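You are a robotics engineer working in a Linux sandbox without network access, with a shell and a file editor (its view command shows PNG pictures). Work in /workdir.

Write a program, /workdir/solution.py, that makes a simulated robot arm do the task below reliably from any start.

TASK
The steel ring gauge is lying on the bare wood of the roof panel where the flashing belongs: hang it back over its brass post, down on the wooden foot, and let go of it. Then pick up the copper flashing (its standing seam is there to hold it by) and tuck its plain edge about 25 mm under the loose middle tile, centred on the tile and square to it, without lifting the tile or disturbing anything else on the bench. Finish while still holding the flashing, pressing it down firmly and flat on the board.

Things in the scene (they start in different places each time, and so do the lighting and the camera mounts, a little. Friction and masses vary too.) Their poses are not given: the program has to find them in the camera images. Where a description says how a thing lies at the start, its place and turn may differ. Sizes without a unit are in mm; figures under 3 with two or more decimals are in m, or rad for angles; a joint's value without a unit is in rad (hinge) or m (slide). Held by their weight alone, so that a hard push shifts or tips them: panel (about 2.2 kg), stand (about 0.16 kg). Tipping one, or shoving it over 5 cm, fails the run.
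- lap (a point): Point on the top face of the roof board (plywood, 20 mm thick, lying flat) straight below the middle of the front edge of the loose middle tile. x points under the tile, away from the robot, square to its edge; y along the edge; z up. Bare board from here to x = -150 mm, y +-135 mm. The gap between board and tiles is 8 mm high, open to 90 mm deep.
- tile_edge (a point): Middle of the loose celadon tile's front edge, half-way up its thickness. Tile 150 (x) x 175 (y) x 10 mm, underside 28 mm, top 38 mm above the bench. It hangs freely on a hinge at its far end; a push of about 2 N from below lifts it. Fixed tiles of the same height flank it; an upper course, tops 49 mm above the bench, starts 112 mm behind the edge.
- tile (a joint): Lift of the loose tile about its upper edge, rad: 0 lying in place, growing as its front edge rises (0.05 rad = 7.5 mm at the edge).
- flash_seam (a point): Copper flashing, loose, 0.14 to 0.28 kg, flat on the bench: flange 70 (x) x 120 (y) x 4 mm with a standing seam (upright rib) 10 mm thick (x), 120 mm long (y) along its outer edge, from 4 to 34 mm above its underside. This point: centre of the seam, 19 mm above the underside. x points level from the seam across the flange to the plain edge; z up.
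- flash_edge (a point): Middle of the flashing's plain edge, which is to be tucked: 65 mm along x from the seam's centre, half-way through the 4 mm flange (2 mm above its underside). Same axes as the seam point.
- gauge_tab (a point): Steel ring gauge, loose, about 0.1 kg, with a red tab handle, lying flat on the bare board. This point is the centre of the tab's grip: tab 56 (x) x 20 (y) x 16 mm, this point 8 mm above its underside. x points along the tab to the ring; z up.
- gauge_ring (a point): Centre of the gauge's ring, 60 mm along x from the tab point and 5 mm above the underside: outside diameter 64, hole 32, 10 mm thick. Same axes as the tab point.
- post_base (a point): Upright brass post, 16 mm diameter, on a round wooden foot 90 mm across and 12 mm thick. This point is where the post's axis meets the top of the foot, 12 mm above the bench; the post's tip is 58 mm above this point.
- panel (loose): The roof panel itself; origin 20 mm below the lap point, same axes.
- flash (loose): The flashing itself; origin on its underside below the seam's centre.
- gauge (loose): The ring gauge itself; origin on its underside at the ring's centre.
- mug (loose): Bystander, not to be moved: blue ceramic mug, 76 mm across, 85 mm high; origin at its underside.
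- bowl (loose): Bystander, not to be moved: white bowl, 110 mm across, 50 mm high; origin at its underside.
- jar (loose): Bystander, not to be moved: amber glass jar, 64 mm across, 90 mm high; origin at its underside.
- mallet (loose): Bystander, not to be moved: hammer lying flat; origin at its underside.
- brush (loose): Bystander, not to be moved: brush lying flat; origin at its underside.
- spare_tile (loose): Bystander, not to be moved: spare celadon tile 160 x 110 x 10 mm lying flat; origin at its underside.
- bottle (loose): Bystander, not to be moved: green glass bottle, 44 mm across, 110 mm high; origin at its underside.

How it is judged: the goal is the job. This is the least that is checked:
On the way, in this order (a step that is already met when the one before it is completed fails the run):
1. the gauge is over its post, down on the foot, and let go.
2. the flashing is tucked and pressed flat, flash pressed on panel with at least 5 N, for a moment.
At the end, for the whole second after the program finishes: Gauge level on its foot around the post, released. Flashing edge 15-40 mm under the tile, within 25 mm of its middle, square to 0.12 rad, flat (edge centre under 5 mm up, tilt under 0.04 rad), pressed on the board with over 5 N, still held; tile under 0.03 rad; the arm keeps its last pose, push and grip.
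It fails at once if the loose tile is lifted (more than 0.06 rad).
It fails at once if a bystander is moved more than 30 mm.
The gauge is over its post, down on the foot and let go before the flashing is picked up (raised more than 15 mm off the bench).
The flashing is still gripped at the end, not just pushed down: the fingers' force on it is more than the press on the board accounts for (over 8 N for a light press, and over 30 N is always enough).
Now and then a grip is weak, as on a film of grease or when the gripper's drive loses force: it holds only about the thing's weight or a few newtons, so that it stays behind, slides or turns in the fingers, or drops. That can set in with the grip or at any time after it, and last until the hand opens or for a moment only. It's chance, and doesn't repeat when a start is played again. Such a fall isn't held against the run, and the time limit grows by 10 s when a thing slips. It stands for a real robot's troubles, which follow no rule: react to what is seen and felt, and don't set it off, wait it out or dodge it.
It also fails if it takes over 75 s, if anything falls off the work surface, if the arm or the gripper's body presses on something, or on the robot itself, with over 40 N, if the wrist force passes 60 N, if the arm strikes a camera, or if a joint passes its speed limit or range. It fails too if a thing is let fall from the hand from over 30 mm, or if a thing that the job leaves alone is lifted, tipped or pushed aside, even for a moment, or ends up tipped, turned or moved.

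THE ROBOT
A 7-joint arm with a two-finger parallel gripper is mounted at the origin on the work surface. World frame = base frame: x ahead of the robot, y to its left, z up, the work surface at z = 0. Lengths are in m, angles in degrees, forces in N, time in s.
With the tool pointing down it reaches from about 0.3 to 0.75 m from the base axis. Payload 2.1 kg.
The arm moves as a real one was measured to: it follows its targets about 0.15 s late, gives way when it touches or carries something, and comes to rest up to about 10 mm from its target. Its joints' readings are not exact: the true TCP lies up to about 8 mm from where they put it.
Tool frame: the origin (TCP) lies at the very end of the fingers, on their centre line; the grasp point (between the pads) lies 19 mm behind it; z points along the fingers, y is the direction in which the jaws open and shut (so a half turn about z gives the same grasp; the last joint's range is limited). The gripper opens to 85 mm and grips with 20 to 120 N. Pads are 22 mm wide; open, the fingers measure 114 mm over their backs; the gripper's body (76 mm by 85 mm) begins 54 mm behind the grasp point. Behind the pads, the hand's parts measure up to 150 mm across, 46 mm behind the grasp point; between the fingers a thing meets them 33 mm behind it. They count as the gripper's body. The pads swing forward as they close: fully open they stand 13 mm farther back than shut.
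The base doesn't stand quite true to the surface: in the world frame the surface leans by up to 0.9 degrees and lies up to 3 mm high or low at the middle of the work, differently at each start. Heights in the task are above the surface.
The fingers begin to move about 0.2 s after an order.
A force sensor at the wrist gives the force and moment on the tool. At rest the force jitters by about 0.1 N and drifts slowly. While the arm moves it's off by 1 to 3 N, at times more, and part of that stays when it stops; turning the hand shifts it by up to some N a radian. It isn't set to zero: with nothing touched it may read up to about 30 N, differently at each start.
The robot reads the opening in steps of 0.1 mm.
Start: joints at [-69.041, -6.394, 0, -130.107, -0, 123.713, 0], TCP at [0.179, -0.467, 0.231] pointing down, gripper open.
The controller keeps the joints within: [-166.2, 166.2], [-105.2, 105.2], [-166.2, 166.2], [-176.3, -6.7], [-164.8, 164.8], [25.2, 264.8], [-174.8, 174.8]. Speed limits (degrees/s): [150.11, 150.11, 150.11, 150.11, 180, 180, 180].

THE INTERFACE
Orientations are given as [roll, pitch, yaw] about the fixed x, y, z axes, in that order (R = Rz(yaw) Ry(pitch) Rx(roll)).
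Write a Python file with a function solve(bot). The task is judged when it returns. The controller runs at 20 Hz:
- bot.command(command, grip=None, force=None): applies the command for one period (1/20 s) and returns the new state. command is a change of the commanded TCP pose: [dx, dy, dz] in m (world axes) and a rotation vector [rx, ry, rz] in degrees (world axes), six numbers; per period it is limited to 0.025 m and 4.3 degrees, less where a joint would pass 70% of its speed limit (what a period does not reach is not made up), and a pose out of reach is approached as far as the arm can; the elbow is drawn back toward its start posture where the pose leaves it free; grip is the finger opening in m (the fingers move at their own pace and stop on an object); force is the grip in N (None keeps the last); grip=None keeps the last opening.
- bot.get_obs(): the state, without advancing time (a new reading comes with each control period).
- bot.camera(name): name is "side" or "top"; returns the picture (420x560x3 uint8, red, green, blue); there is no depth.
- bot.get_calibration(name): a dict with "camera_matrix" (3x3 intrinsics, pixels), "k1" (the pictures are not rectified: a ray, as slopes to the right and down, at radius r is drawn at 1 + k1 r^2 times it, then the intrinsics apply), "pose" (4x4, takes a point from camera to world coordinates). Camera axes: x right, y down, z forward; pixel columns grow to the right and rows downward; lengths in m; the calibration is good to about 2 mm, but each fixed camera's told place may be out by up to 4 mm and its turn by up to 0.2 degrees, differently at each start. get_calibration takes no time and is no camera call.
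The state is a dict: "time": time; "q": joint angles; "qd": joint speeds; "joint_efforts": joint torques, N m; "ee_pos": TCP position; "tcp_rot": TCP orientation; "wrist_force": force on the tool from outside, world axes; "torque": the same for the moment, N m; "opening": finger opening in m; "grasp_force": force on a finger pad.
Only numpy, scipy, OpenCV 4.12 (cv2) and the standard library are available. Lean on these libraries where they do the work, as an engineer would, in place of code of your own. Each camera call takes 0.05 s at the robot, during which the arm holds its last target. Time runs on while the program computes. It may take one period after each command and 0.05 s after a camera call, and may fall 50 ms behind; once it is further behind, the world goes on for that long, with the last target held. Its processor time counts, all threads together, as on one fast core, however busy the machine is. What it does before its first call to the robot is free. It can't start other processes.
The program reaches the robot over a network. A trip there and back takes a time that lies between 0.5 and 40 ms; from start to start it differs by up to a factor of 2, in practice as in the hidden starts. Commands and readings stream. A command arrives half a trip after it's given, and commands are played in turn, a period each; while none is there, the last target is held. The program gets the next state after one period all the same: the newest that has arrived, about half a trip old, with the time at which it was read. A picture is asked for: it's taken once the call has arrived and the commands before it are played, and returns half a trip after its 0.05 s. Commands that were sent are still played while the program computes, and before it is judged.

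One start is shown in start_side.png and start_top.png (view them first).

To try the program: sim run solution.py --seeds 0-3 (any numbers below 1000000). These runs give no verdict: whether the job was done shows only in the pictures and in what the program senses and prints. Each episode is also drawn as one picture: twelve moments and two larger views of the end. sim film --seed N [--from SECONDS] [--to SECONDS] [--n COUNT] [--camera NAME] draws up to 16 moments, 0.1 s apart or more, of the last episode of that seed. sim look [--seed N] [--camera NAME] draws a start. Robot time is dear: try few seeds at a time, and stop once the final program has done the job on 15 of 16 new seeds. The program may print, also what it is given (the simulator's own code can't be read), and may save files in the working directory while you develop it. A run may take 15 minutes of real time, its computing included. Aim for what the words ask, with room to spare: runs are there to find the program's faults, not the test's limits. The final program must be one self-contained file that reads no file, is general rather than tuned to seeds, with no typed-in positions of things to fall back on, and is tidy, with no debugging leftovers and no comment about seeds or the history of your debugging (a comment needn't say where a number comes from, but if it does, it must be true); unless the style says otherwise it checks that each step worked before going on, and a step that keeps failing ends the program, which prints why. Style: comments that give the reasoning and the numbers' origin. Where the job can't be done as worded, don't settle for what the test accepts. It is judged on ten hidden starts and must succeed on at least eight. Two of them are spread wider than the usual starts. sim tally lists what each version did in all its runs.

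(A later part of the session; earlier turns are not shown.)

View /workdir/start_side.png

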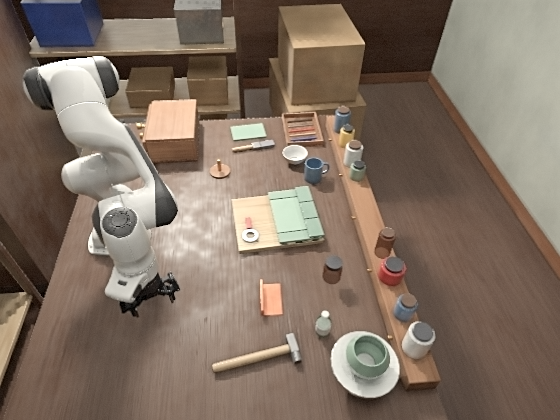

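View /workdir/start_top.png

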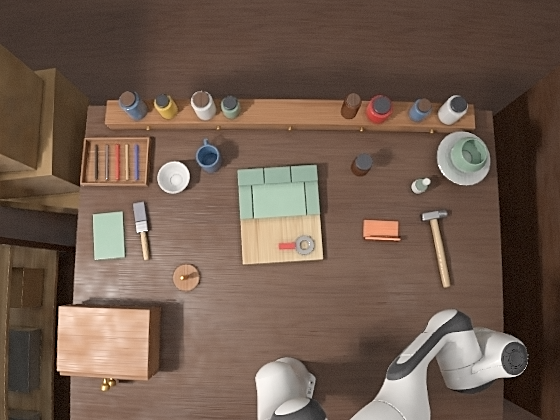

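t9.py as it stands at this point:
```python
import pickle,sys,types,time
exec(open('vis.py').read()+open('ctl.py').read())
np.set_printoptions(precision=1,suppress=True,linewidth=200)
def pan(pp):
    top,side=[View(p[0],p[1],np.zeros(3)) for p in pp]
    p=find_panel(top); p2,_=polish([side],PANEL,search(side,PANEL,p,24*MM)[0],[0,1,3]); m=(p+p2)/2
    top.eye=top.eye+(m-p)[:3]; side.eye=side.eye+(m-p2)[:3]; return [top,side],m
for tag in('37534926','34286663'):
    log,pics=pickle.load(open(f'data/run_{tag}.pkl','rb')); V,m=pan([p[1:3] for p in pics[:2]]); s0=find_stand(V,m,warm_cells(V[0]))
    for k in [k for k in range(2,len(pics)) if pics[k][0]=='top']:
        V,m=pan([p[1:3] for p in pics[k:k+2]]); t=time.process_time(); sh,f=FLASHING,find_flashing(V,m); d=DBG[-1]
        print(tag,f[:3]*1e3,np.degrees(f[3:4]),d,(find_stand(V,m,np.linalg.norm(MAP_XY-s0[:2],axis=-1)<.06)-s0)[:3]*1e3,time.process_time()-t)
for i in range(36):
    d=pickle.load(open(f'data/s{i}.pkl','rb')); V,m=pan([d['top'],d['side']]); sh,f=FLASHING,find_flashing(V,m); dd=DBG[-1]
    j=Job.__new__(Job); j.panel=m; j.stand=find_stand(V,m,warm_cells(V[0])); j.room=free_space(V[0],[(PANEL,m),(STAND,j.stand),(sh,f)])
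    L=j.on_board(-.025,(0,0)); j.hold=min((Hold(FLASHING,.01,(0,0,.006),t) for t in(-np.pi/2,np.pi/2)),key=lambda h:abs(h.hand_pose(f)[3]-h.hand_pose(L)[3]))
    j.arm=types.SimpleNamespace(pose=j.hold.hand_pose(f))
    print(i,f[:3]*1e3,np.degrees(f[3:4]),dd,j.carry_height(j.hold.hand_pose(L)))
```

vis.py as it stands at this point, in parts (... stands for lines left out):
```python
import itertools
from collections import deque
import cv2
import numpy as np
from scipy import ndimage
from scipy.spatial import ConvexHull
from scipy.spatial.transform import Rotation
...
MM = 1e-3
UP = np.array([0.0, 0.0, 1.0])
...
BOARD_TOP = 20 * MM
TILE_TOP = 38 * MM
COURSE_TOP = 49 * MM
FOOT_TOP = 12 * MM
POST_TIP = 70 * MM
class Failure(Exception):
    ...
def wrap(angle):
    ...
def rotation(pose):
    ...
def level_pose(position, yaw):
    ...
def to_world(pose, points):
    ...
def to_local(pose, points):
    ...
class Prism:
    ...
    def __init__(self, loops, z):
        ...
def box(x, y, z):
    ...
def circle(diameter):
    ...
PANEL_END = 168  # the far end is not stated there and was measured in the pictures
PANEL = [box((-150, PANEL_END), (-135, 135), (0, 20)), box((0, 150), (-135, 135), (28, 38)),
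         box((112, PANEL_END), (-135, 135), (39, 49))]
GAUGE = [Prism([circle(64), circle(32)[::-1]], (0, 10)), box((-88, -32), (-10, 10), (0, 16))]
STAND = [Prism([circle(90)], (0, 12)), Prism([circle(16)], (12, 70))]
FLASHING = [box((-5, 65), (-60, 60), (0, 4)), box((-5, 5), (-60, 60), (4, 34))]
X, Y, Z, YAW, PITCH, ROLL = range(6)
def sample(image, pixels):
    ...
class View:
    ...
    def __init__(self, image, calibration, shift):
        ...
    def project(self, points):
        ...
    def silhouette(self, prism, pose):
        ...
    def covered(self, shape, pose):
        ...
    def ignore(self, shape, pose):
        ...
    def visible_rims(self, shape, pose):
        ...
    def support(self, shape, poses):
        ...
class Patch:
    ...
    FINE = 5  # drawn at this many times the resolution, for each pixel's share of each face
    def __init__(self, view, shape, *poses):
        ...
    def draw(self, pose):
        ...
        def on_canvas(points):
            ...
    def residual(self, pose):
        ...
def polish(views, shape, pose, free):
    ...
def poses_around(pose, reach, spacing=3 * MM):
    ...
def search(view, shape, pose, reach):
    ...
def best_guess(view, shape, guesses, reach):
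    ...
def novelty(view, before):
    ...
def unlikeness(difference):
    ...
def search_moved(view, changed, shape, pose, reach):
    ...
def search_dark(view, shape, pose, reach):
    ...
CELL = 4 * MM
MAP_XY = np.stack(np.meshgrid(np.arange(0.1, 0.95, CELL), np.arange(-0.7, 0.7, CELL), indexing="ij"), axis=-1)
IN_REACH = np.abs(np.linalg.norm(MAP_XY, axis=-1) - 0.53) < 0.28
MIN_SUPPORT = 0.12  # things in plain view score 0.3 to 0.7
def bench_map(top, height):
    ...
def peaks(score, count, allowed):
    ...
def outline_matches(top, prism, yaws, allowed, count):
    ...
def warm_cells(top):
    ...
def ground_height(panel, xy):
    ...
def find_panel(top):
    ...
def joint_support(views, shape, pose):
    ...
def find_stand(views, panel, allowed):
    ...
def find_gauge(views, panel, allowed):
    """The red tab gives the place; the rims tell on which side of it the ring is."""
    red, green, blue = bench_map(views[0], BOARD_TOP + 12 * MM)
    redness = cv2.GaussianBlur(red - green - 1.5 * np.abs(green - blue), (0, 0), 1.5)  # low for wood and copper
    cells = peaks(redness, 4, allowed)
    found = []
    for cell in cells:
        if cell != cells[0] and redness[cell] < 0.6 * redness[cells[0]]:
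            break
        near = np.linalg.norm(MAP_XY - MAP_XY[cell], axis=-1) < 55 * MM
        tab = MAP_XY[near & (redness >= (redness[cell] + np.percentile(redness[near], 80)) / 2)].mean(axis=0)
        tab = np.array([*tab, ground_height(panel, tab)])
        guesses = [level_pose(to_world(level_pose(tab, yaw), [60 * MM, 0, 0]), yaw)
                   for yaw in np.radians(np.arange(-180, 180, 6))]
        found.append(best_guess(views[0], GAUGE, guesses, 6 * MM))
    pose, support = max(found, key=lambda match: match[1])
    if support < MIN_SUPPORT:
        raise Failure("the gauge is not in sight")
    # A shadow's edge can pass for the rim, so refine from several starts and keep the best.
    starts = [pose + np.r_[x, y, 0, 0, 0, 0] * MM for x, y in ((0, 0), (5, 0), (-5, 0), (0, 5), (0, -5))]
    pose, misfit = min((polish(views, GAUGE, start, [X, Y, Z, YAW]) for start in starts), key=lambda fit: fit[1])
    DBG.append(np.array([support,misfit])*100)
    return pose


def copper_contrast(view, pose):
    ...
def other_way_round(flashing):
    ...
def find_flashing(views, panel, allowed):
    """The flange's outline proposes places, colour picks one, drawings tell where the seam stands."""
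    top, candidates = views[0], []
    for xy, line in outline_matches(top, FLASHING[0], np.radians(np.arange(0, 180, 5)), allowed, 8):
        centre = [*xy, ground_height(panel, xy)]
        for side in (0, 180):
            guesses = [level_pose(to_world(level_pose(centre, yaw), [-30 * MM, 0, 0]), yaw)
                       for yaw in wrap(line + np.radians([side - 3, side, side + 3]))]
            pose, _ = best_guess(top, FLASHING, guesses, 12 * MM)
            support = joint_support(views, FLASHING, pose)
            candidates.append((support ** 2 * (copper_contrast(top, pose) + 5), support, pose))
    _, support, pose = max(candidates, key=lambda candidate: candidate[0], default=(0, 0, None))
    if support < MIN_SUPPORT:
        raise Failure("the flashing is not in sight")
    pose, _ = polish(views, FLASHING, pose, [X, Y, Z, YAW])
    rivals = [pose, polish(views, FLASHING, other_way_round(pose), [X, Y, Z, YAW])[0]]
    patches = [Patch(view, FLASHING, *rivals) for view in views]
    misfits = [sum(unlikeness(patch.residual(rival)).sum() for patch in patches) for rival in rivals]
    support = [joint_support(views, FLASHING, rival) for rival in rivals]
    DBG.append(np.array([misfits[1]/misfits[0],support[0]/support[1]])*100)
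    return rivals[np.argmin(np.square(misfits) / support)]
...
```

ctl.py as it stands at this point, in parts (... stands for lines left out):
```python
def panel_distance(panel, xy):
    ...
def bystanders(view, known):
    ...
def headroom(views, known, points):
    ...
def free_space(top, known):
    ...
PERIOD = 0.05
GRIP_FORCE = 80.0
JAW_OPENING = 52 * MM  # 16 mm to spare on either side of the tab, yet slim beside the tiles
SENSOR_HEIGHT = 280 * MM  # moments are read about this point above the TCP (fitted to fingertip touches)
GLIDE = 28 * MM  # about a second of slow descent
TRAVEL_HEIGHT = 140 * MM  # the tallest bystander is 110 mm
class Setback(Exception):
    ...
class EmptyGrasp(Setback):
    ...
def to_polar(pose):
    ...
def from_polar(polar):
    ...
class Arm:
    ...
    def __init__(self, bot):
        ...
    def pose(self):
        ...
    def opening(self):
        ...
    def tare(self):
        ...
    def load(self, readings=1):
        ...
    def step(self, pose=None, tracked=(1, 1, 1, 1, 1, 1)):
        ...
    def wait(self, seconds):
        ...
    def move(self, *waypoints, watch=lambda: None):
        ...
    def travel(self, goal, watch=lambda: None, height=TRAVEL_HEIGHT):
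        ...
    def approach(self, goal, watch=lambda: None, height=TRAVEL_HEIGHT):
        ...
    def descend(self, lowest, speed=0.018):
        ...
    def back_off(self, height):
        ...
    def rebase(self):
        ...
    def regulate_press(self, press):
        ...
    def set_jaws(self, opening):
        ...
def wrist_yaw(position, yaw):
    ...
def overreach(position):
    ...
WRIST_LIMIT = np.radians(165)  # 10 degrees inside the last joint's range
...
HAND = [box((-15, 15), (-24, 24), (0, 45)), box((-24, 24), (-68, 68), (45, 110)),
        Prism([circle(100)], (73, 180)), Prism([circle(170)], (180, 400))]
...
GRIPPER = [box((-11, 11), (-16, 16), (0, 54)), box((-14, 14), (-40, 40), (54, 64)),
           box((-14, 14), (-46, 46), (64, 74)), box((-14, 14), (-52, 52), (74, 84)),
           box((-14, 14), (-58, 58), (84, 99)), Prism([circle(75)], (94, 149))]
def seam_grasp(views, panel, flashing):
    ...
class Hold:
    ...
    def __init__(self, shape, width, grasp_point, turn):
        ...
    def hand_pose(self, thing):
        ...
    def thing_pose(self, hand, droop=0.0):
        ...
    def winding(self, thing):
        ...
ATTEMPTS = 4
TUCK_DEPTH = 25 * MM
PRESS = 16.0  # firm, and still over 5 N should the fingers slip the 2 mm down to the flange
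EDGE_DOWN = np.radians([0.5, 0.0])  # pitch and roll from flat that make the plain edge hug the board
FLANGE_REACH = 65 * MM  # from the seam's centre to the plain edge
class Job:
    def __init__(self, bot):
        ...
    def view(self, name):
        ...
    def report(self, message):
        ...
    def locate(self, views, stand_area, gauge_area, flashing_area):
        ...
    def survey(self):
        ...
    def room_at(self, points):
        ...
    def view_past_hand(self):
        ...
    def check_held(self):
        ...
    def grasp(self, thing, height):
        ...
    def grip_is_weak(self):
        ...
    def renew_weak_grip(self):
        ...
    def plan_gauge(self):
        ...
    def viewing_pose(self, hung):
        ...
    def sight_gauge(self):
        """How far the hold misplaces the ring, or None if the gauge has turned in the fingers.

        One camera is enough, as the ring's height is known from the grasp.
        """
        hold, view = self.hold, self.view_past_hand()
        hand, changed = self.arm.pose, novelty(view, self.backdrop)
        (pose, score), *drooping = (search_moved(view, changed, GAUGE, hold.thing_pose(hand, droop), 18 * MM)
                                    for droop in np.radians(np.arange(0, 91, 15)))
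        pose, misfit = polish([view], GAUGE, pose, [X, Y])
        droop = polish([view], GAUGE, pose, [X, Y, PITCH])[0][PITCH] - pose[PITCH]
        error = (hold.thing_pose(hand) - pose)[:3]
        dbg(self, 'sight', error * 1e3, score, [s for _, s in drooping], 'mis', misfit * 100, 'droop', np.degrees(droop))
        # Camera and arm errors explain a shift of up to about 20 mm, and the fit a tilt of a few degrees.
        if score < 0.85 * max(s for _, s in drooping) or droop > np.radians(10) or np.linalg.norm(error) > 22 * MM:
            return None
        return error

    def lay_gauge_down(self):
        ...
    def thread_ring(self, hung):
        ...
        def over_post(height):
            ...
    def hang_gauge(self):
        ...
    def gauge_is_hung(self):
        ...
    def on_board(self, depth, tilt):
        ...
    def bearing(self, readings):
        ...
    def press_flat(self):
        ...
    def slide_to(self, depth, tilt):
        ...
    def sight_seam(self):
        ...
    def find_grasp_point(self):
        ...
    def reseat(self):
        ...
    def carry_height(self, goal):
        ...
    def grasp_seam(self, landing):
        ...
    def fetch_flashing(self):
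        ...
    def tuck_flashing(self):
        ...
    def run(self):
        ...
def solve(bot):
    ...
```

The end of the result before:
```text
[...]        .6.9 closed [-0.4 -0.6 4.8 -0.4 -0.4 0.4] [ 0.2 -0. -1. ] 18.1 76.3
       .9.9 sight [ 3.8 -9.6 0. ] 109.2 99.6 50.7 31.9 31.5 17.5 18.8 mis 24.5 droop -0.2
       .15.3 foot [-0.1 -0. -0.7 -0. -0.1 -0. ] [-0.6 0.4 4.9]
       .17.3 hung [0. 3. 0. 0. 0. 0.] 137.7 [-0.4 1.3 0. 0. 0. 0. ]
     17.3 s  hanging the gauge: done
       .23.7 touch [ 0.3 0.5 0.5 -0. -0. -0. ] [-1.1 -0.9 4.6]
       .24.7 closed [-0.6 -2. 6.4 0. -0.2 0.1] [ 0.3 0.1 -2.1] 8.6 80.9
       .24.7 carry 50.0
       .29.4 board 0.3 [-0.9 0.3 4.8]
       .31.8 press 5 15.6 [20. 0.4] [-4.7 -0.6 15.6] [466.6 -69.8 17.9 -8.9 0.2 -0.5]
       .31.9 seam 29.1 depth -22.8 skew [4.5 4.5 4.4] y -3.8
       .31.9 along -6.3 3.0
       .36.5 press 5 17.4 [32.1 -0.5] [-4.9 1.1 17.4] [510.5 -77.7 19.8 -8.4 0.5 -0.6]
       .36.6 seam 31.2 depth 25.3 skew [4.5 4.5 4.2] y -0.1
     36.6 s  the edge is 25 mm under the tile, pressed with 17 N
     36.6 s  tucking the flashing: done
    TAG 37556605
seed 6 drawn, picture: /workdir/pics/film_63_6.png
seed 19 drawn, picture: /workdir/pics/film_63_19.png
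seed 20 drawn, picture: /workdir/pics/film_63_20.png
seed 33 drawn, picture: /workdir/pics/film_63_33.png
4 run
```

```bash
cd /workdir; python3 - <<'E'
s=open('t9.py').read(); s=s[:s.index("for tag in")]+'''
r=[]
for i in range(36):
    d=pickle.load(open(f'data/s{i}.pkl','rb')); V,m=pan([d['top'],d['side']]); g=find_gauge(V,m,panel_distance(m,MAP_XY)==0)
    r.append(to_local(m,to_world(g,[(x*MM,y*MM,0) for x in(-71,-49) for y in(-41,41)]))[:,0].max()*1e3)
print(np.sort(r))
'''
exec(s)
E
cat > fin.py <<'E'
import re
doc='''"""Hang the ring gauge on its post, then tuck the flashing under the loose tile.

The cameras and the arm's readings are each several millimetres out, as much as the
ring's clearance (8 mm) and more than the flange's (4 mm). So the program
  1. finds the things by fitting their known shapes to both pictures,
  2. takes every height, and the board's lean, from touch,
  3. looks at the hand once it holds something, so that the last moves are relative ones,
  4. checks each step, and after a slip grips anew or looks again and starts the step over.
"""
'''
s=doc+open('vis.py').read()+open('ctl.py').read()
s=''.join(l for l in s.splitlines(True) if not re.match(r'\s*(dbg\(|DBG)',l))
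s=s.replace("pose, misfit = min(","pose, _ = min(").replace("pose, misfit = polish","pose, _ = polish")
open('solution.py','w').write(s)
E
python3 fin.py; awk 'length>115{print FILENAME": "FNR}' solution.py; sed -n '/^def panel_distance/,$p' solution.py | head -420
```

```bash
cd /workdir; sed -n '/def plan_gauge/,$p' ctl.py | grep -v 'dbg('
```

```text
[-92.4 -90.2 -87.2 -82.9 -80.7 -74.8 -73.4 -72.8 -72.2 -71.1 -70.9 -66.  -64.  -61.9 -59.7 -47.7 -45.2 -42.3 -40.2 -39.9 -37.5 -37.  -34.2 -32.3 -32.  -26.9 -25.1 -24.8 -24.3 -20.4 -18.7 -16.1 -12.4
  -9.1  -5.8  -0. ]
solution.py: 879
solution.py: 1107
solution.py: 1178
def panel_distance(panel, xy):
    """Distance from the panel's outline, zero inside it."""
    local = (xy - panel[:2]) @ rotation(panel)[:2, :2]
    return np.linalg.norm(local - np.clip(local, (-150 * MM, -135 * MM), (PANEL_END * MM, 135 * MM)), axis=-1)


def bystanders(view, known):
    """Pixels of another hue than the bench around them, or much lighter, the `known` (shape, pose) pairs apart."""
    red, green, _ = cv2.split(np.log(cv2.GaussianBlur(view.image, (0, 0), 1) + 5)
                              - np.log(cv2.medianBlur(np.uint8(view.image), 81) + np.float32(5)))
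    mask = (np.abs(red - green) > 0.12) | (green > 0.35)
    for shape, pose in known:
        mask &= ~ndimage.binary_dilation(view.covered(shape, pose), iterations=3)
    return ndimage.binary_opening(mask)


def headroom(views, known, points):
    """For an (n, m, 3) array of points in the air, a lower bound of the distance to any bystander.

    A point is at least as far from a thing as it appears to be in either picture.
    """
    distances = []
    for view in views:
        pixels = cv2.distanceTransform(np.uint8(~bystanders(view, known)), cv2.DIST_L2, 5)
        pixel_size = np.linalg.norm(points - view.eye, axis=-1) / view.matrix[0, 0]
        distances.append(sample(pixels, view.project(points)) * pixel_size)
    return np.max(distances, axis=0)


def free_space(top, known):
    """Map of the distance to the nearest bystander."""
    things = np.float32(bystanders(top, known))
    taken = np.zeros(MAP_XY.shape[:2], bool)
    for height in (0.0, 80 * MM):  # a thing's height is unknown, so allow for low and tall
        taken |= sample(things, top.project(np.dstack([MAP_XY, np.full(taken.shape, height)]))) > 0.5
    return ndimage.distance_transform_edt(~taken) * CELL


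# ---------------------------------------------------------------- the arm

PERIOD = 0.05
GRIP_FORCE = 80.0
JAW_OPENING = 52 * MM  # 16 mm to spare on either side of the tab, yet slim beside the tiles
SENSOR_HEIGHT = 280 * MM  # moments are read about this point above the TCP (fitted to fingertip touches)
GLIDE = 28 * MM  # about a second of slow descent
TRAVEL_HEIGHT = 140 * MM  # the tallest bystander is 110 mm


class Setback(Exception):
    """A step went wrong in a way that a fresh look and a new grasp may mend."""


class EmptyGrasp(Setback):
    """The fingers closed on nothing."""


def to_polar(pose):
    return np.array([np.hypot(pose[X], pose[Y]), np.arctan2(pose[Y], pose[X]), *pose[2:]])


def from_polar(polar):
    radius, bearing, *rest = polar
    return np.array([radius * np.cos(bearing), radius * np.sin(bearing), *rest])


class Arm:
    """Motion and touch. Hand poses are the TCP's, with zero pitch and roll pointing down.

    Joint friction leaves the hand some 5 mm off its target, differently for each
    direction of travel. So the target sent is the wanted pose plus a `trim` that
    integrates the error in the readings or, in contact, the error in force.
    """

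    def __init__(self, bot):
        self.bot = bot
        self.state = bot.get_obs()
        self.home = self.pose
        self.sent = self.pose
        self.trim = np.zeros(6)
        self.wanted = deque([self.pose] * 4, maxlen=4)  # the oldest is where the late arm should be now
        self.wrenches = deque(maxlen=5)
        self.zero = np.zeros(6)
        self.grip, self.grip_force = None, GRIP_FORCE

    @property
    def pose(self):
        roll, pitch, yaw = np.radians(self.state["tcp_rot"])
        q = np.radians(self.state["q"])
        wound = q[0] + q[2] - q[6]  # yaw is not wrapped, so that it tells how far the wrist is wound
        return np.array([*self.state["ee_pos"], wound + wrap(yaw - wound), pitch, wrap(roll - np.pi)])

    @property
    def opening(self):
        return self.state["opening"]

    def tare(self):
        self.zero = np.mean(self.wrenches, axis=0)

    def load(self, readings=1):
        """Force and moment about the TCP since the last tare, in world axes."""
        wrench = np.mean(list(self.wrenches)[-readings:], axis=0) - self.zero
        return wrench[:3], wrench[3:] + np.cross(SENSOR_HEIGHT * UP, wrench[:3])

    def step(self, pose=None, tracked=(1, 1, 1, 1, 1, 1)):
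        """One control period towards `pose`, correcting the `tracked` components."""
        self.wanted.append(self.wanted[-1] if pose is None else np.array(pose))
        error = np.clip(self.wanted[0] - self.pose, -0.02, 0.02) * tracked
        # At speed the error is mostly lag, which is not worth trimming out.
        pace = np.linalg.norm((self.wanted[-1] - self.wanted[0]) * [1, 1, 1, 0.2, 0.2, 0.2]) / (3 * PERIOD)
        error /= 1 + (pace / 0.1) ** 2
        # About the base the outstretched arm rings at 1.6 Hz unless the gains are halved.
        swing = np.cross(UP, self.pose[:3]) / np.hypot(*self.pose[:2])
        error[:3] -= 0.5 * swing * (swing @ error[:3])
        limit = np.array([28 * MM] * 3 + [np.radians(5)] * 3)
        self.trim = np.clip(self.trim + 0.17 * error, -limit, limit)
        change = self.wanted[-1] + self.trim + 0.35 * error - self.sent
        # Stay inside the controller's limits per period, as it would discard the excess.
        change /= max(1, np.linalg.norm(change[:3]) / 0.024, np.linalg.norm(change[3:]) / np.radians(4.2))
        turn = Rotation.from_matrix(rotation(self.sent + change) @ rotation(self.sent).T)
        self.sent = self.sent + change
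        self.state = self.bot.command([*change[:3], *turn.as_rotvec(degrees=True)],
                                      grip=self.grip, force=self.grip_force)
        self.wrenches.append(np.r_[self.state["wrist_force"], self.state["torque"]])

    def wait(self, seconds):
        """Hold the target as it is."""
        for _ in range(round(seconds / PERIOD)):
            self.step(tracked=0)

    def move(self, *waypoints, watch=lambda: None):
        """Pass through the waypoints, swinging about the base; `watch` is called each period."""
        path = [to_polar(self.wanted[-1])]
        for goal in map(to_polar, waypoints):
            out, swing, rise, yaw, pitch, roll = goal - path[-1]
            seconds = max(np.hypot(out, swing * max(goal[0], path[-1][0])) / 0.4, abs(rise) / 0.2,
                          abs(yaw) / 1.35, abs(yaw - swing) / 1.9, np.hypot(pitch, roll) / 0.7, PERIOD)
            path += list(np.linspace(path[-1], goal, int(np.ceil(seconds / PERIOD)) + 1)[1:])
        ramp = min(11, len(path) + 2)  # a running mean eases the start, the corners and the stop
        padded = np.pad(path[1:], ((0, ramp - 1), (0, 0)), mode="edge")
        window = deque([path[0]] * ramp, maxlen=ramp)
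        for point in padded:
            window.append(point)
            self.step(from_polar(np.mean(window, axis=0)))
            watch()

    def travel(self, goal, watch=lambda: None, height=TRAVEL_HEIGHT):
        """Go up, across at this height or more, and down to the goal."""
        start, end = self.wanted[-1].copy(), goal.copy()
        start[Z], end[Z] = max(start[Z], height), max(end[Z], height)
        # Repeated waypoints tighten the corners, so that the hand is high before it goes sideways.
        self.move(*[start] * 4, *[end] * 4, goal, watch=watch)

    def approach(self, goal, watch=lambda: None, height=TRAVEL_HEIGHT):
        """Travel to the goal, gliding down the last stretch, and tare: ready to `descend`.

        The trim converges during the glide. Stopping instead would let joints
        reverse, and crossing their friction again makes the hand swerve by up to 8 mm.
        """
        above = goal + np.r_[GLIDE * UP, 0, 0, 0]
        self.travel(above, watch, height)
        self.tare()
        for pose in np.linspace(above, goal, 23)[1:]:
            self.step(pose)
            watch()
            if self.load(2)[0][Z] > 8:  # met something early, which `descend` will report
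                return
        self.tare()

    def descend(self, lowest, speed=0.018):
        """Go down until something stops the hand (True) or `lowest` is reached (False).

        A touch is 4 N with the hand stalled, as motion alone can put 3 N on the sensor.
        """
        pose = self.wanted[-1].copy()
        while self.pose[Z] > lowest:
            before = self.pose[Z]
            pose[Z] -= speed * PERIOD
            self.step(pose)
            push = self.load()[0][Z]
            stalled = before - self.pose[Z] < 0.5 * speed * PERIOD
            if push > 10 or (push > 4 and stalled) or self.pose[Z] - pose[Z] > 15 * MM:
                pose[Z] = self.pose[Z]
                self.wanted.extend([pose] * 4)
                return True
        return False

    def back_off(self, height):
        """Rise a little from a touch. The trim for going down is of no use going up."""
        pose = self.wanted[-1].copy()
        pose[Z] = self.pose[Z] + height
        self.trim[:3] = 2 * MM * UP
        self.wanted.extend([pose] * 4)
        for _ in range(20):
            self.step()
            if self.pose[Z] > pose[Z] - 1.5 * MM:
                return

    def rebase(self):
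        """Make the present pose the wanted one, without changing the target that is sent."""
        self.trim += self.wanted[-1] - self.pose
        self.wanted.extend([self.pose] * 4)

    def regulate_press(self, press):
        """Trim the height for one period towards this push; the arm gives about 1 mm per newton."""
        self.trim[Z] -= np.clip(0.11 * MM * (press - self.load(2)[0][Z]), -1.5 * MM, 1.5 * MM)

    def set_jaws(self, opening):
        """Order an opening and wait until the fingers have started and stopped."""
        self.grip, self.grip_force = opening, GRIP_FORCE
        recent = deque(maxlen=3)
        for count in range(40):
            self.step(tracked=int(count < 5 and opening == 0))
            recent.append(self.opening)
            if count >= 8 and np.ptp(recent) < 0.3 * MM:
                return


def wrist_yaw(position, yaw):
    """The equal of this yaw that winds the last joint least, and that joint's angle."""
    bearing = np.arctan2(position[Y], position[X])
    return bearing + wrap(yaw - bearing), abs(wrap(yaw - bearing))


def overreach(position):
    """How far a place is outside the easy part of the reach: 0.35 to 0.7 m out, within 48 degrees of ahead."""
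    radius, bearing = np.hypot(position[..., X], position[..., Y]), np.arctan2(position[..., Y], position[..., X])
    return np.abs(radius - np.clip(radius, 0.35, 0.7)) + radius * np.maximum(np.abs(bearing) - np.radians(48), 0)


WRIST_LIMIT = np.radians(165)  # 10 degrees inside the last joint's range

# The shut hand about the TCP, generously: fingers, knuckles, body and wrist.
HAND = [box((-15, 15), (-24, 24), (0, 45)), box((-24, 24), (-68, 68), (45, 110)),
        Prism([circle(100)], (73, 180)), Prism([circle(170)], (180, 400))]

# The black gripper shut on the seam, its outline read off side pictures.
GRIPPER = [box((-11, 11), (-16, 16), (0, 54)), box((-14, 14), (-40, 40), (54, 64)),
           box((-14, 14), (-46, 46), (64, 74)), box((-14, 14), (-52, 52), (74, 84)),
           box((-14, 14), (-58, 58), (84, 99)), Prism([circle(75)], (94, 149))]


def seam_grasp(views, panel, flashing):
    """Where along the seam to grasp: the middle, unless a knuckle would come near a tall bystander."""
    profile = [(41, 20), (55, 45), (72, 70), (72, 90), (60, 110)]  # the open hand's half width and height, mm
    hand = np.array([(side * x, y, z) for x, z in profile for side in (-1, 1) for y in (-15, 0, 15)]) * MM
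    shifts = np.arange(-40, 41, 10) * MM
    points = to_world(flashing, hand + shifts[:, None, None] * (0, 1, 0))
    room = headroom(views, [(PANEL, panel), (FLASHING, flashing)], points).min(axis=1)
    return shifts[np.argmax(np.minimum(room, 14 * MM) - 0.1 * np.abs(shifts))]


class Hold:
    """How a thing sits in the hand: the link between its seen pose and the hand's read one."""

    def __init__(self, shape, width, grasp_point, turn):
        self.shape, self.width = shape, width
        self.grasp_point = np.array(grasp_point)  # the TCP in the thing's frame
        self.turn = turn  # the hand's yaw less the thing's
        self.skew = np.zeros(3)  # the arm's readings less the cameras'

    def hand_pose(self, thing):
        position = to_world(thing, self.grasp_point) + self.skew
        axes = rotation(thing) @ rotation(level_pose(UP, self.turn))
        yaw, pitch, roll = Rotation.from_matrix(axes).as_euler("ZYX")
        return np.array([*position, wrist_yaw(position, yaw)[0], pitch, roll])

    def thing_pose(self, hand, droop=0.0):
        """`droop` is a turn in the fingers about the thing's own y axis."""
        axes = rotation(hand) @ Rotation.from_euler("ZY", [-self.turn, droop]).as_matrix()
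        return np.r_[hand[:3] - self.skew - axes @ self.grasp_point, Rotation.from_matrix(axes).as_euler("ZYX")]

    def winding(self, thing):
        hand = self.hand_pose(thing)
        return wrist_yaw(hand, hand[YAW])[1]


# ---------------------------------------------------------------- the job

ATTEMPTS = 4
TUCK_DEPTH = 25 * MM
PRESS = 16.0  # firm, and still over 5 N should the fingers slip the 2 mm down to the flange
EDGE_DOWN = np.radians([0.5, 0.0])  # pitch and roll from flat that make the plain edge hug the board
FLANGE_REACH = 65 * MM  # from the seam's centre to the plain edge


class Job:
    def __init__(self, bot):
        self.bot, self.arm = bot, Arm(bot)
        self.shifts = {"top": np.zeros(3), "side": np.zeros(3)}
        self.hold = None
        self.board_touch = None  # the arm's height reading with the open fingers on the board

        # Each camera's told pose is some millimetres out. Shifting both until they
        # agree on the panel averages the errors and gives them one common frame.
        top, side = self.view("top"), self.view("side")
        from_top = find_panel(top)
        from_side, _ = polish([side], PANEL, search(side, PANEL, from_top, 24 * MM)[0], [X, Y, YAW])
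        self.panel = (from_top + from_side) / 2
        self.shifts = {"top": (self.panel - from_top)[:3], "side": (self.panel - from_side)[:3]}
        top.eye, side.eye = top.eye + self.shifts["top"], side.eye + self.shifts["side"]
        on_panel = panel_distance(self.panel, MAP_XY) == 0
        beside_panel = warm_cells(top) & ~on_panel
        self.locate([top, side], beside_panel, on_panel, beside_panel)
        self.gauge[Z] = BOARD_TOP  # better known than the cameras can measure it

    def view(self, name):
        image = self.bot.camera(name)
        self.arm.state = self.bot.get_obs()  # the reading that goes with the picture
        return View(image, self.bot.get_calibration(name), self.shifts[name])

    def report(self, message):
        print(f"{self.arm.state['time']:5.1f} s  {message}")

    def locate(self, views, stand_area, gauge_area, flashing_area):
        self.stand = find_stand(views, self.panel, stand_area)
        self.gauge = find_gauge(views, self.panel, gauge_area)
        self.flashing = find_flashing(views, self.panel, flashing_area)
        self.room = free_space(views[0], [(PANEL, self.panel), (STAND, self.stand), (GAUGE, self.gauge),
                                          (FLASHING, self.flashing)])
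        self.seam_shift = seam_grasp(views, self.panel, self.flashing)
        self.backdrop = views[1]

    def survey(self):
        """Take the open hand back out of the cameras' way and find everything afresh."""
        self.arm.grip = JAW_OPENING
        aside = self.arm.home.copy()
        aside[YAW] += np.clip(self.arm.pose[YAW] - aside[YAW], -2.5, 2.5)  # unwinding more would only cost time
        self.arm.travel(aside)
        views = [self.view("top"), self.view("side")]
        self.panel, _ = polish(views, PANEL, find_panel(views[0]), [X, Y, YAW])
        near_stand = np.linalg.norm(MAP_XY - self.stand[:2], axis=-1) < 60 * MM
        self.locate(views, near_stand, IN_REACH, warm_cells(views[0]))

    def room_at(self, points):
        """The least distance of these points from a bystander, seen from above."""
        cells = (np.asarray(points)[:, :2] - MAP_XY[0, 0]) / CELL
        return ndimage.map_coordinates(self.room, cells.T, order=1).min()

    def view_past_hand(self):
        """The side picture without the hand. From the top the arm hides what it holds."""
        view = self.view("side")
        view.ignore(HAND, self.arm.pose - np.r_[self.hold.skew, 0, 0, 0])
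        return view

    # -- holding things

    def check_held(self):
        if self.arm.opening < self.hold.width / 2:
            raise Setback("it slipped out of the fingers")

    def grasp(self, thing, height):
        """Feel down to the surface beside the handle, rise clear and close; returns the height felt."""
        arm, hold = self.arm, self.hold
        hand = hold.hand_pose(thing)
        arm.grip = JAW_OPENING
        arm.approach(hand + np.r_[(height + 12 * MM) * UP, 0, 0, 0])  # heights may be 12 mm out
        if not (arm.descend(hand[Z] + 10 * MM, speed=0.03) or arm.descend(hand[Z] - 30 * MM)):
            raise Setback("felt nothing where the thing should lie")
        touch = arm.pose[Z]
        arm.back_off(5 * MM)  # from this opening the pads swing 3.5 mm forward
        arm.set_jaws(0.0)
        if abs(arm.opening - hold.width) > 4 * MM:
            width = arm.opening
            arm.set_jaws(JAW_OPENING)
            kind = EmptyGrasp if width < 2 * MM else Setback
            raise kind(f"the fingers closed to {width / MM:.0f} mm, not on the handle")
        self.renew_weak_grip()
        hold.skew[Z] += arm.pose[Z] - hand[Z]
        return touch

    def grip_is_weak(self):
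        return self.arm.state["grasp_force"] < 0.7 * GRIP_FORCE

    def renew_weak_grip(self):
        """With the thing resting on something, grip it anew if the pads report little force."""
        for _ in range(ATTEMPTS):
            if not self.grip_is_weak():
                return
            self.report("the grip is weak: gripping anew")
            self.arm.set_jaws(self.hold.width + 16 * MM)
            self.arm.set_jaws(0.0)
        raise Failure("the gripper does not build up its force")

    # -- the gauge

    def plan_gauge(self):
        """Choose which way round to grasp the tab and which way it will point on the stand.

        In rising order of weight: little turning; a side-on view, which shows the ring
        clear of the hand and any droop; room for tab and fingers; reach; the wrist's range.
        """
        to_camera = np.arctan2(*(self.backdrop.eye - self.stand[:3])[[Y, X]])
        footprint = np.array([(-90, 0, 0), (-60, -30, 0), (-60, 30, 0), (-60, -55, 0), (-60, 55, 0)]) * MM
        options = []
        for turn, aspect in itertools.product((0, np.pi), np.radians(np.arange(-120, 121, 10))):
            hold = Hold(GAUGE, 20 * MM, (-60 * MM, 0, 2 * MM), turn)
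            hung = level_pose(self.stand[:3] + FOOT_TOP * UP, to_camera + aspect)
            start, end = hold.hand_pose(self.gauge), hold.hand_pose(hung)
            points = to_world(hung, footprint)
            room = min(self.room_at(points), panel_distance(self.panel, points[:, :2]).min())
            cost = (0.3 * abs(end[YAW] - start[YAW]) + 4 * max(0, abs(abs(aspect) - np.radians(75)) - 0.25)
                    + 200 * max(0, 35 * MM - room)
                    + 100 * overreach(end)
                    + 100 * max(0, max(hold.winding(self.gauge), hold.winding(hung)) - WRIST_LIMIT))
            options.append((cost, hold, hung))
        return min(options, key=lambda option: option[0])[1:]

    def viewing_pose(self, hung):
        """A pose near the post where the camera has plain, unglaring bench behind the ring.

        It is at least 45 mm short of the post, where even a drooping gauge cannot hit it.
        """
        view = self.backdrop
        clutter = np.abs(view.gradients).mean(axis=(0, 3)) + 0.05 * np.maximum(view.image[..., 1] - 170, 0)
        clutter = cv2.blur(clutter, (27, 21))
        offsets = np.array([(-short, side, 0) for short in range(45, 140, 15) for side in range(-120, 121, 15)]) * MM
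        rings = to_world(hung, offsets) * [1, 1, 0] + (TRAVEL_HEIGHT - 10 * MM) * UP
        hands = rings + rotation(hung) @ self.hold.grasp_point
        cost = (sample(clutter, view.project(rings[None]))[0] + 20 * np.linalg.norm(offsets, axis=1)
                + 200 * overreach(hands))
```

```text
    def plan_gauge(self):
        """Choose which way round to grasp the tab and which way it will point on the stand.

        In rising order of weight: little turning; a side-on view, which shows the ring
        clear of the hand and any droop; room for tab and fingers; reach; the wrist's range.
        """
        to_camera = np.arctan2(*(self.backdrop.eye - self.stand[:3])[[Y, X]])
        footprint = np.array([(-90, 0, 0), (-60, -30, 0), (-60, 30, 0), (-60, -55, 0), (-60, 55, 0)]) * MM
        options = []
        for turn, aspect in itertools.product((0, np.pi), np.radians(np.arange(-120, 121, 10))):
            hold = Hold(GAUGE, 20 * MM, (-60 * MM, 0, 2 * MM), turn)
            hung = level_pose(self.stand[:3] + FOOT_TOP * UP, to_camera + aspect)
            start, end = hold.hand_pose(self.gauge), hold.hand_pose(hung)
            points = to_world(hung, footprint)
            room = min(self.room_at(points), panel_distance(self.panel, points[:, :2]).min())
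            cost = (0.3 * abs(end[YAW] - start[YAW]) + 4 * max(0, abs(abs(aspect) - np.radians(75)) - 0.25)
                    + 200 * max(0, 35 * MM - room)
                    + 100 * overreach(end)
                    + 100 * max(0, max(hold.winding(self.gauge), hold.winding(hung)) - WRIST_LIMIT))
            options.append((cost, hold, hung))
        return min(options, key=lambda option: option[0])[1:]

    def viewing_pose(self, hung):
        """A pose near the post where the camera has plain, unglaring bench behind the ring.

        It is at least 45 mm short of the post, where even a drooping gauge cannot hit it.
        """
        view = self.backdrop
        clutter = np.abs(view.gradients).mean(axis=(0, 3)) + 0.05 * np.maximum(view.image[..., 1] - 170, 0)
        clutter = cv2.blur(clutter, (27, 21))
        offsets = np.array([(-short, side, 0) for short in range(45, 140, 15) for side in range(-120, 121, 15)]) * MM
        rings = to_world(hung, offsets) * [1, 1, 0] + (TRAVEL_HEIGHT - 10 * MM) * UP
        hands = rings + rotation(hung) @ self.hold.grasp_point
        cost = (sample(clutter, view.project(rings[None]))[0] + 20 * np.linalg.norm(offsets, axis=1)
                + 200 * overreach(hands))
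        return level_pose(rings[cost.argmin()], hung[YAW])

    def sight_gauge(self):
        """How far the hold misplaces the ring, or None if the gauge has turned in the fingers.

        One camera is enough, as the ring's height is known from the grasp.
        """
        hold, view = self.hold, self.view_past_hand()
        hand, changed = self.arm.pose, novelty(view, self.backdrop)
        (pose, score), *drooping = (search_moved(view, changed, GAUGE, hold.thing_pose(hand, droop), 18 * MM)
                                    for droop in np.radians(np.arange(0, 91, 15)))
        pose, misfit = polish([view], GAUGE, pose, [X, Y])
        droop = polish([view], GAUGE, pose, [X, Y, PITCH])[0][PITCH] - pose[PITCH]
        error = (hold.thing_pose(hand) - pose)[:3]
        # Camera and arm errors explain a shift of up to about 20 mm, and the fit a tilt of a few degrees.
        if score < 0.85 * max(s for _, s in drooping) or droop > np.radians(10) or np.linalg.norm(error) > 22 * MM:
            return None
        return error

    def lay_gauge_down(self):
        """Put a gauge that may hang ring-down on a clear spot of the bench.

        Backing away while going down, with the lightest grip, lets the ring drag
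        behind and turn the gauge level again before it is let go.
        """
        arm, hold = self.arm, self.hold
        room = np.min([self.room, panel_distance(self.panel, MAP_XY),
                       np.linalg.norm(MAP_XY - self.stand[:2], axis=-1) - 45 * MM,
                       np.linalg.norm(MAP_XY - self.flashing[:2], axis=-1) - 90 * MM], axis=0)
        merit = np.minimum(room, 120 * MM) - 0.1 * np.linalg.norm(MAP_XY - arm.pose[:2], axis=-1)
        merit[~ndimage.binary_erosion(overreach(MAP_XY) == 0, iterations=10)] = -np.inf
        spot = MAP_XY[np.unravel_index(merit.argmax(), merit.shape)]
        bearing = np.arctan2(spot[Y], spot[X])
        yaw = np.clip(arm.pose[YAW], bearing - 2.4, bearing + 2.4)
        ahead = rotation(level_pose(UP, yaw - hold.turn))[:, X]
        down = np.array([*spot, hold.skew[Z] + 2 * MM]) - 45 * MM * ahead
        arm.travel(level_pose(down + 80 * MM * ahead + 110 * MM * UP, yaw), watch=self.check_held)
        arm.grip_force = 20.0
        arm.wait(0.3)
        arm.tare()
        for point in np.linspace(arm.wanted[-1], level_pose(down + 15 * MM * UP, yaw), 30):
            arm.step(point)
            if arm.load()[0][Z] > 25:
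                break
        arm.descend(down[Z], speed=0.03)
        arm.set_jaws(JAW_OPENING)

    def thread_ring(self, hung):
        """Lower the ring past the post's tip. Returns None, or which way to go if the tip is in the way."""
        arm, hold = self.arm, self.hold

        def over_post(height):
            """Hand pose for the ring's underside this far above the post's tip."""
            return hold.hand_pose(level_pose(hung[:3] + (POST_TIP - FOOT_TOP + height) * UP, hung[YAW]))

        arm.approach(over_post(12 * MM), watch=self.check_held)
        for _ in range(3):  # a ring that only grazes the tip slides off it, and can go on
            if not arm.descend(over_post(-12 * MM)[Z]):
                arm.descend(over_post(-42 * MM)[Z], speed=0.04)
            self.check_held()
            if arm.pose[Z] < over_post(-35 * MM)[Z]:
                return None
            arm.wait(0.25)
            force, moment = arm.load(5)
            if force[Z] > 2:
                break
        arm.back_off(5 * MM)
        # The moment tells, to within some millimetres, where the tip bears on the ring.
        miss = np.cross(UP, moment) / max(force[Z], 2) + rotation(hung) @ hold.grasp_point * (1, 1, 0)
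        return miss * min(0.7, 12 * MM / np.linalg.norm(miss))

    def hang_gauge(self):
        arm = self.arm
        self.hold, hung = self.plan_gauge()
        touch = self.grasp(self.gauge, 16 * MM)
        self.hold.skew[Z] += 2 * MM  # the ring, 60 mm out from the pads, sags about this much
        if self.board_touch is None:
            self.board_touch = touch - ground_height(self.panel, self.gauge[:2]) + BOARD_TOP
        miss = None
        for _ in range(3):
            arm.travel(self.hold.hand_pose(self.viewing_pose(hung)), watch=self.check_held)
            arm.wait(0.5)
            self.check_held()
            error = self.sight_gauge()
            if error is None:
                self.lay_gauge_down()
                raise Setback("the gauge turned in the fingers")
            self.hold.skew += error
            if miss is not None and np.linalg.norm(error) < 6 * MM:  # sight does not explain the miss: go by touch
                hung[:3] += miss
            miss = self.thread_ring(hung)
            if miss is None:
                break
            self.report("the ring met the post's tip")
        else:
            self.lay_gauge_down()
            raise Setback("the ring would not go over the post")
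        arm.descend(self.hold.hand_pose(hung)[Z] - 15 * MM, speed=0.02)
        arm.set_jaws(40 * MM)
        arm.back_off(4 * MM)
        arm.move(level_pose([*arm.wanted[-1][:2], TRAVEL_HEIGHT], arm.wanted[-1][YAW]))
        view = self.view_past_hand()
        view.ignore(STAND[1:], self.stand)
        seen, score = search_moved(view, novelty(view, self.backdrop), GAUGE, hung, 45 * MM)
        if score < 15 or np.linalg.norm((seen - self.stand)[:2]) > 15 * MM:
            raise Setback("the gauge is not clearly seen on its foot")

    def gauge_is_hung(self):
        offset = self.gauge[:3] - self.stand[:3] - FOOT_TOP * UP
        return np.linalg.norm(offset[:2]) < 14 * MM and abs(offset[Z]) < 10 * MM

    # -- the flashing

    def on_board(self, depth, tilt):
        """Pose of the flashing, square to the tile, with its edge `depth` under it."""
        return np.array([*to_world(self.panel, [depth - FLANGE_REACH, 0, BOARD_TOP]), self.panel[YAW], *tilt])

    def bearing(self, readings):
        """The press on the board and the point of the flange (x, y) where it is centred."""
        force, moment = self.arm.load(readings)
        moment = moment + np.cross(self.hold.grasp_point, force)
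        return force[Z], (np.cross(UP, moment) / max(force[Z], 1) @ rotation(self.panel))[:2]

    def press_flat(self):
        """Press, tilting the hand until the press is centred well inside the flange.

        A tilted flange bears on one of its edges, so this proves it flat without
        knowing how the bench leans. False if it does not come about in 4 s.
        """
        arm, centre, steady = self.arm, np.array([25 * MM, self.hold.grasp_point[Y] / 2]), 0
        for _ in range(80):
            push, point = self.bearing(2)
            arm.regulate_press(PRESS)
            if push > 4:
                lever = np.clip(point - centre, -50 * MM, 50 * MM) * (0.06, 0.035)  # up to 3.4 and 2 degrees/s
                tilt = np.cross([*lever, 0], UP) @ rotation(level_pose(UP, self.hold.turn))
                arm.trim[[ROLL, PITCH]] += tilt[:2]
            arm.step(tracked=0)
            self.check_held()
            push, point = self.bearing(4)
            flat = abs(push - PRESS) < 3 and np.all(np.abs(point - centre) < (17 * MM, 25 * MM))
            steady = steady + 1 if flat else 0
            if steady == 5 or self.grip_is_weak():
                break
        return steady == 5 and not self.grip_is_weak()

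    def slide_to(self, depth, tilt):
        """Slide the flashing along the board with a light press; False if it jams.

        The board guides the 4 mm flange into the 8 mm gap, which the arm could not hit in mid-air.
        """
        arm = self.arm
        arm.rebase()
        start, goal = arm.pose, self.hold.hand_pose(self.on_board(depth, tilt))
        goal[Z] = start[Z]
        count = int(np.linalg.norm((goal - start)[:2]) / (0.022 * PERIOD)) + 6
        progress = np.sin(np.linspace(0, np.pi / 2, count))  # slowing down, or friction's trim overshoots
        for share in np.pad(progress, (8, 6), mode="edge"):  # time to ease the press, and to arrive
            pose = start + share * (goal - start)
            arm.regulate_press(5.0)
            arm.step(pose, tracked=(1, 1, 0, 1, 1, 1))
            self.check_held()
            force = arm.load(2)[0] @ rotation(self.panel)
            if depth > 0 and -force[X] > 4 + force[Z]:  # more than friction accounts for
                return False
        return True

    def sight_seam(self):
        """See how far the edge is under the tile, and correct the hold.

        Glare can make copper look like the board, but the black gripper always
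        stands out, and its jaws hold the seam on its centre line.
        """
        hold, view = self.hold, self.view("side")
        hand = self.arm.pose
        hold.skew[Z] = hand[Z] - BOARD_TOP - hold.grasp_point[Z]
        seen, contrast = search_dark(view, GRIPPER, hand - np.r_[0, 0, hold.skew[Z], 0, 0, 0], 21 * MM)
        if contrast < 0.08:
            self.report("the gripper is hard to see: going by the arm's readings")
        else:
            hold.skew = (hand - seen)[:3]
        depth = to_local(self.panel, hand[:3] - hold.skew)[X] + FLANGE_REACH
        return depth

    def find_grasp_point(self):
        """Where along the seam the fingers are.

        The skew seen here also shifted the grasp; the flashing's outline refines that guess.
        """
        hold, view = self.hold, self.view_past_hand()
        hold.grasp_point[Y] -= hold.skew @ rotation(self.flashing)[:, Y]
        pose = hold.thing_pose(self.arm.pose)
        offsets = np.arange(-9, 9.1, 1.5) * MM
        support = view.support(FLASHING, np.array([[*to_world(pose, [0, y, 0]), *pose[3:]] for y in offsets]))
        hold.grasp_point[Y] -= offsets[support.argmax()]

    def reseat(self):
        """Let the flashing settle on the board and take hold of it afresh, where it lies."""
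        arm = self.arm
        self.report("the flashing is not held properly: gripping it anew on the board")
        arm.grip_force = 20.0  # lets a flashing that has turned in the fingers turn back
        for _ in range(30):
            if arm.pose[Z] < self.board_touch + 14 * MM:
                break
            arm.step(arm.wanted[-1] - np.r_[0, 0, 1.5 * MM * (arm.load()[0][Z] < 12), 0, 0, 0], tracked=0)
        arm.trim[Z] = 0
        arm.wanted.extend([np.r_[arm.pose[:3], arm.wanted[-1][3:]]] * 4)
        arm.set_jaws(self.hold.width + 16 * MM)  # no wider, or a finger would meet the tile
        arm.back_off(4 * MM)
        arm.wait(0.25)
        arm.tare()
        arm.descend(self.board_touch, speed=0.02)
        arm.back_off(2.5 * MM)
        arm.set_jaws(0.0)
        self.check_held()

    def carry_height(self, goal):
        """How far above the board the flashing must pass. Low is better: a slip then means a short fall."""
        path = map(from_polar, np.linspace(to_polar(self.arm.pose), to_polar(goal), 25))
        outline = np.vstack([FLASHING[0].rim[::3, :3], self.hold.grasp_point - (65 * MM, 0, 0)])  # and a knuckle
        swept = np.vstack([to_world(self.hold.thing_pose(hand), outline) for hand in path])
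        if self.room_at(swept) < 12 * MM or np.linalg.norm((swept - self.stand[:3])[:, :2], axis=1).min() < 0.1:
            return TRAVEL_HEIGHT - BOARD_TOP
        by_tiles = (panel_distance(self.panel, swept[:, :2]) < 20 * MM) & (to_local(self.panel, swept)[:, X] > -10 * MM)
        return 50 * MM if by_tiles.any() else 40 * MM  # the upper course is 29 mm above the board

    def grasp_seam(self, landing):
        """Grasp the seam whichever way round needs less turning of the wrist."""
        arm = self.arm
        holds = [Hold(FLASHING, 10 * MM, (0, self.seam_shift, 6 * MM), turn) for turn in (-np.pi / 2, np.pi / 2)]
        self.hold = hold = min(holds, key=lambda h: (
            abs(h.hand_pose(self.flashing)[YAW] - h.hand_pose(landing)[YAW])
            + abs(h.hand_pose(self.flashing)[YAW] - arm.pose[YAW])
            + 100 * (max(h.winding(self.flashing), h.winding(landing)) > WRIST_LIMIT)))
        return self.grasp(self.flashing, 28 * MM)

    def fetch_flashing(self):
        """Pick the flashing up and set it on the board, its edge 25 mm short of the tile."""
        landing = self.on_board(-25 * MM, EDGE_DOWN)
        try:
            touch = self.grasp_seam(landing)
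        except EmptyGrasp:  # seen from straight above, the seam's side is easy to mistake
            self.report("no seam here: trying the flashing's other edge")
            self.flashing, self.seam_shift = other_way_round(self.flashing), 0.0
            touch = self.grasp_seam(landing)
        arm, hold = self.arm, self.hold
        seated = self.board_touch + 4 * MM + arm.pose[Z] - touch  # the touch was on the 4 mm flange

        # After a fall its edge may lie under the tile, which lifting it there would raise.
        corners = to_local(self.panel, to_world(self.flashing, FLASHING[0].tops[0]))
        if ground_height(self.panel, self.flashing[:2]) == BOARD_TOP and corners[:, X].max() > -15 * MM:
            back = rotation(self.panel)[:, X] * (corners[:, X].max() + 20 * MM)
            for pose in np.linspace(arm.wanted[-1], arm.wanted[-1] - np.r_[back, 0, 0, 0], 30):
                arm.regulate_press(3.0)
                arm.step(pose, tracked=(1, 1, 0, 1, 1, 1))

        # If it has slid or turned in the fingers it hangs lower, so feel the way down.
        goal = hold.hand_pose(landing)
        height = self.carry_height(goal)
        goal[Z] = seated + min(height, 90 * MM) - GLIDE
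        arm.approach(goal, self.check_held, seated + height)
        landed = arm.descend(seated + 15 * MM, speed=0.045) or arm.descend(self.board_touch - 5 * MM)
        self.check_held()
        if not landed:
            raise Failure("the board was not felt under the flashing")
        if arm.pose[Z] > seated + 9 * MM:
            self.reseat()

    def tuck_flashing(self):
        arm = self.arm
        self.fetch_flashing()
        for _ in range(ATTEMPTS):
            if self.press_flat():
                break
            self.reseat()
        else:
            raise Failure("the flashing does not lie flat on the board")
        tilt = self.hold.thing_pose(arm.pose)[[PITCH, ROLL]] + EDGE_DOWN
        self.sight_seam()
        self.find_grasp_point()

        for _ in range(ATTEMPTS):
            if not self.slide_to(TUCK_DEPTH, tilt):
                self.report("the edge met something: drawing back")
                self.slide_to(-15 * MM, tilt)
                self.reseat()
                self.panel, _ = polish([self.view_past_hand()], PANEL, self.panel, [X, Y, YAW])
                self.sight_seam()
                continue
            pressed = self.press_flat()
            depth = self.sight_seam()
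            if not pressed or self.grip_is_weak():
                self.reseat()
            elif -4 * MM < depth - TUCK_DEPTH < 7 * MM:
                self.report(f"the edge is {depth / MM:.0f} mm under the tile, pressed with {self.bearing(4)[0]:.0f} N")
                return
        raise Failure("the flashing would not go under the tile and lie flat")

    def run(self):
        for name, action, done in (("hanging the gauge", self.hang_gauge, self.gauge_is_hung),
                                   ("tucking the flashing", self.tuck_flashing, lambda: False)):
            for _ in range(ATTEMPTS):
                try:
                    action()
                    break
                except Setback as setback:
                    self.report(f"{name}: {setback}")
                    self.survey()
                    if done():
                        break
            else:
                raise Failure(f"{name} failed {ATTEMPTS} times")
            self.report(f"{name}: done")


def solve(bot):
    try:
        Job(bot).run()
    except Failure as failure:
        print(f"Stopped: {failure}")
```

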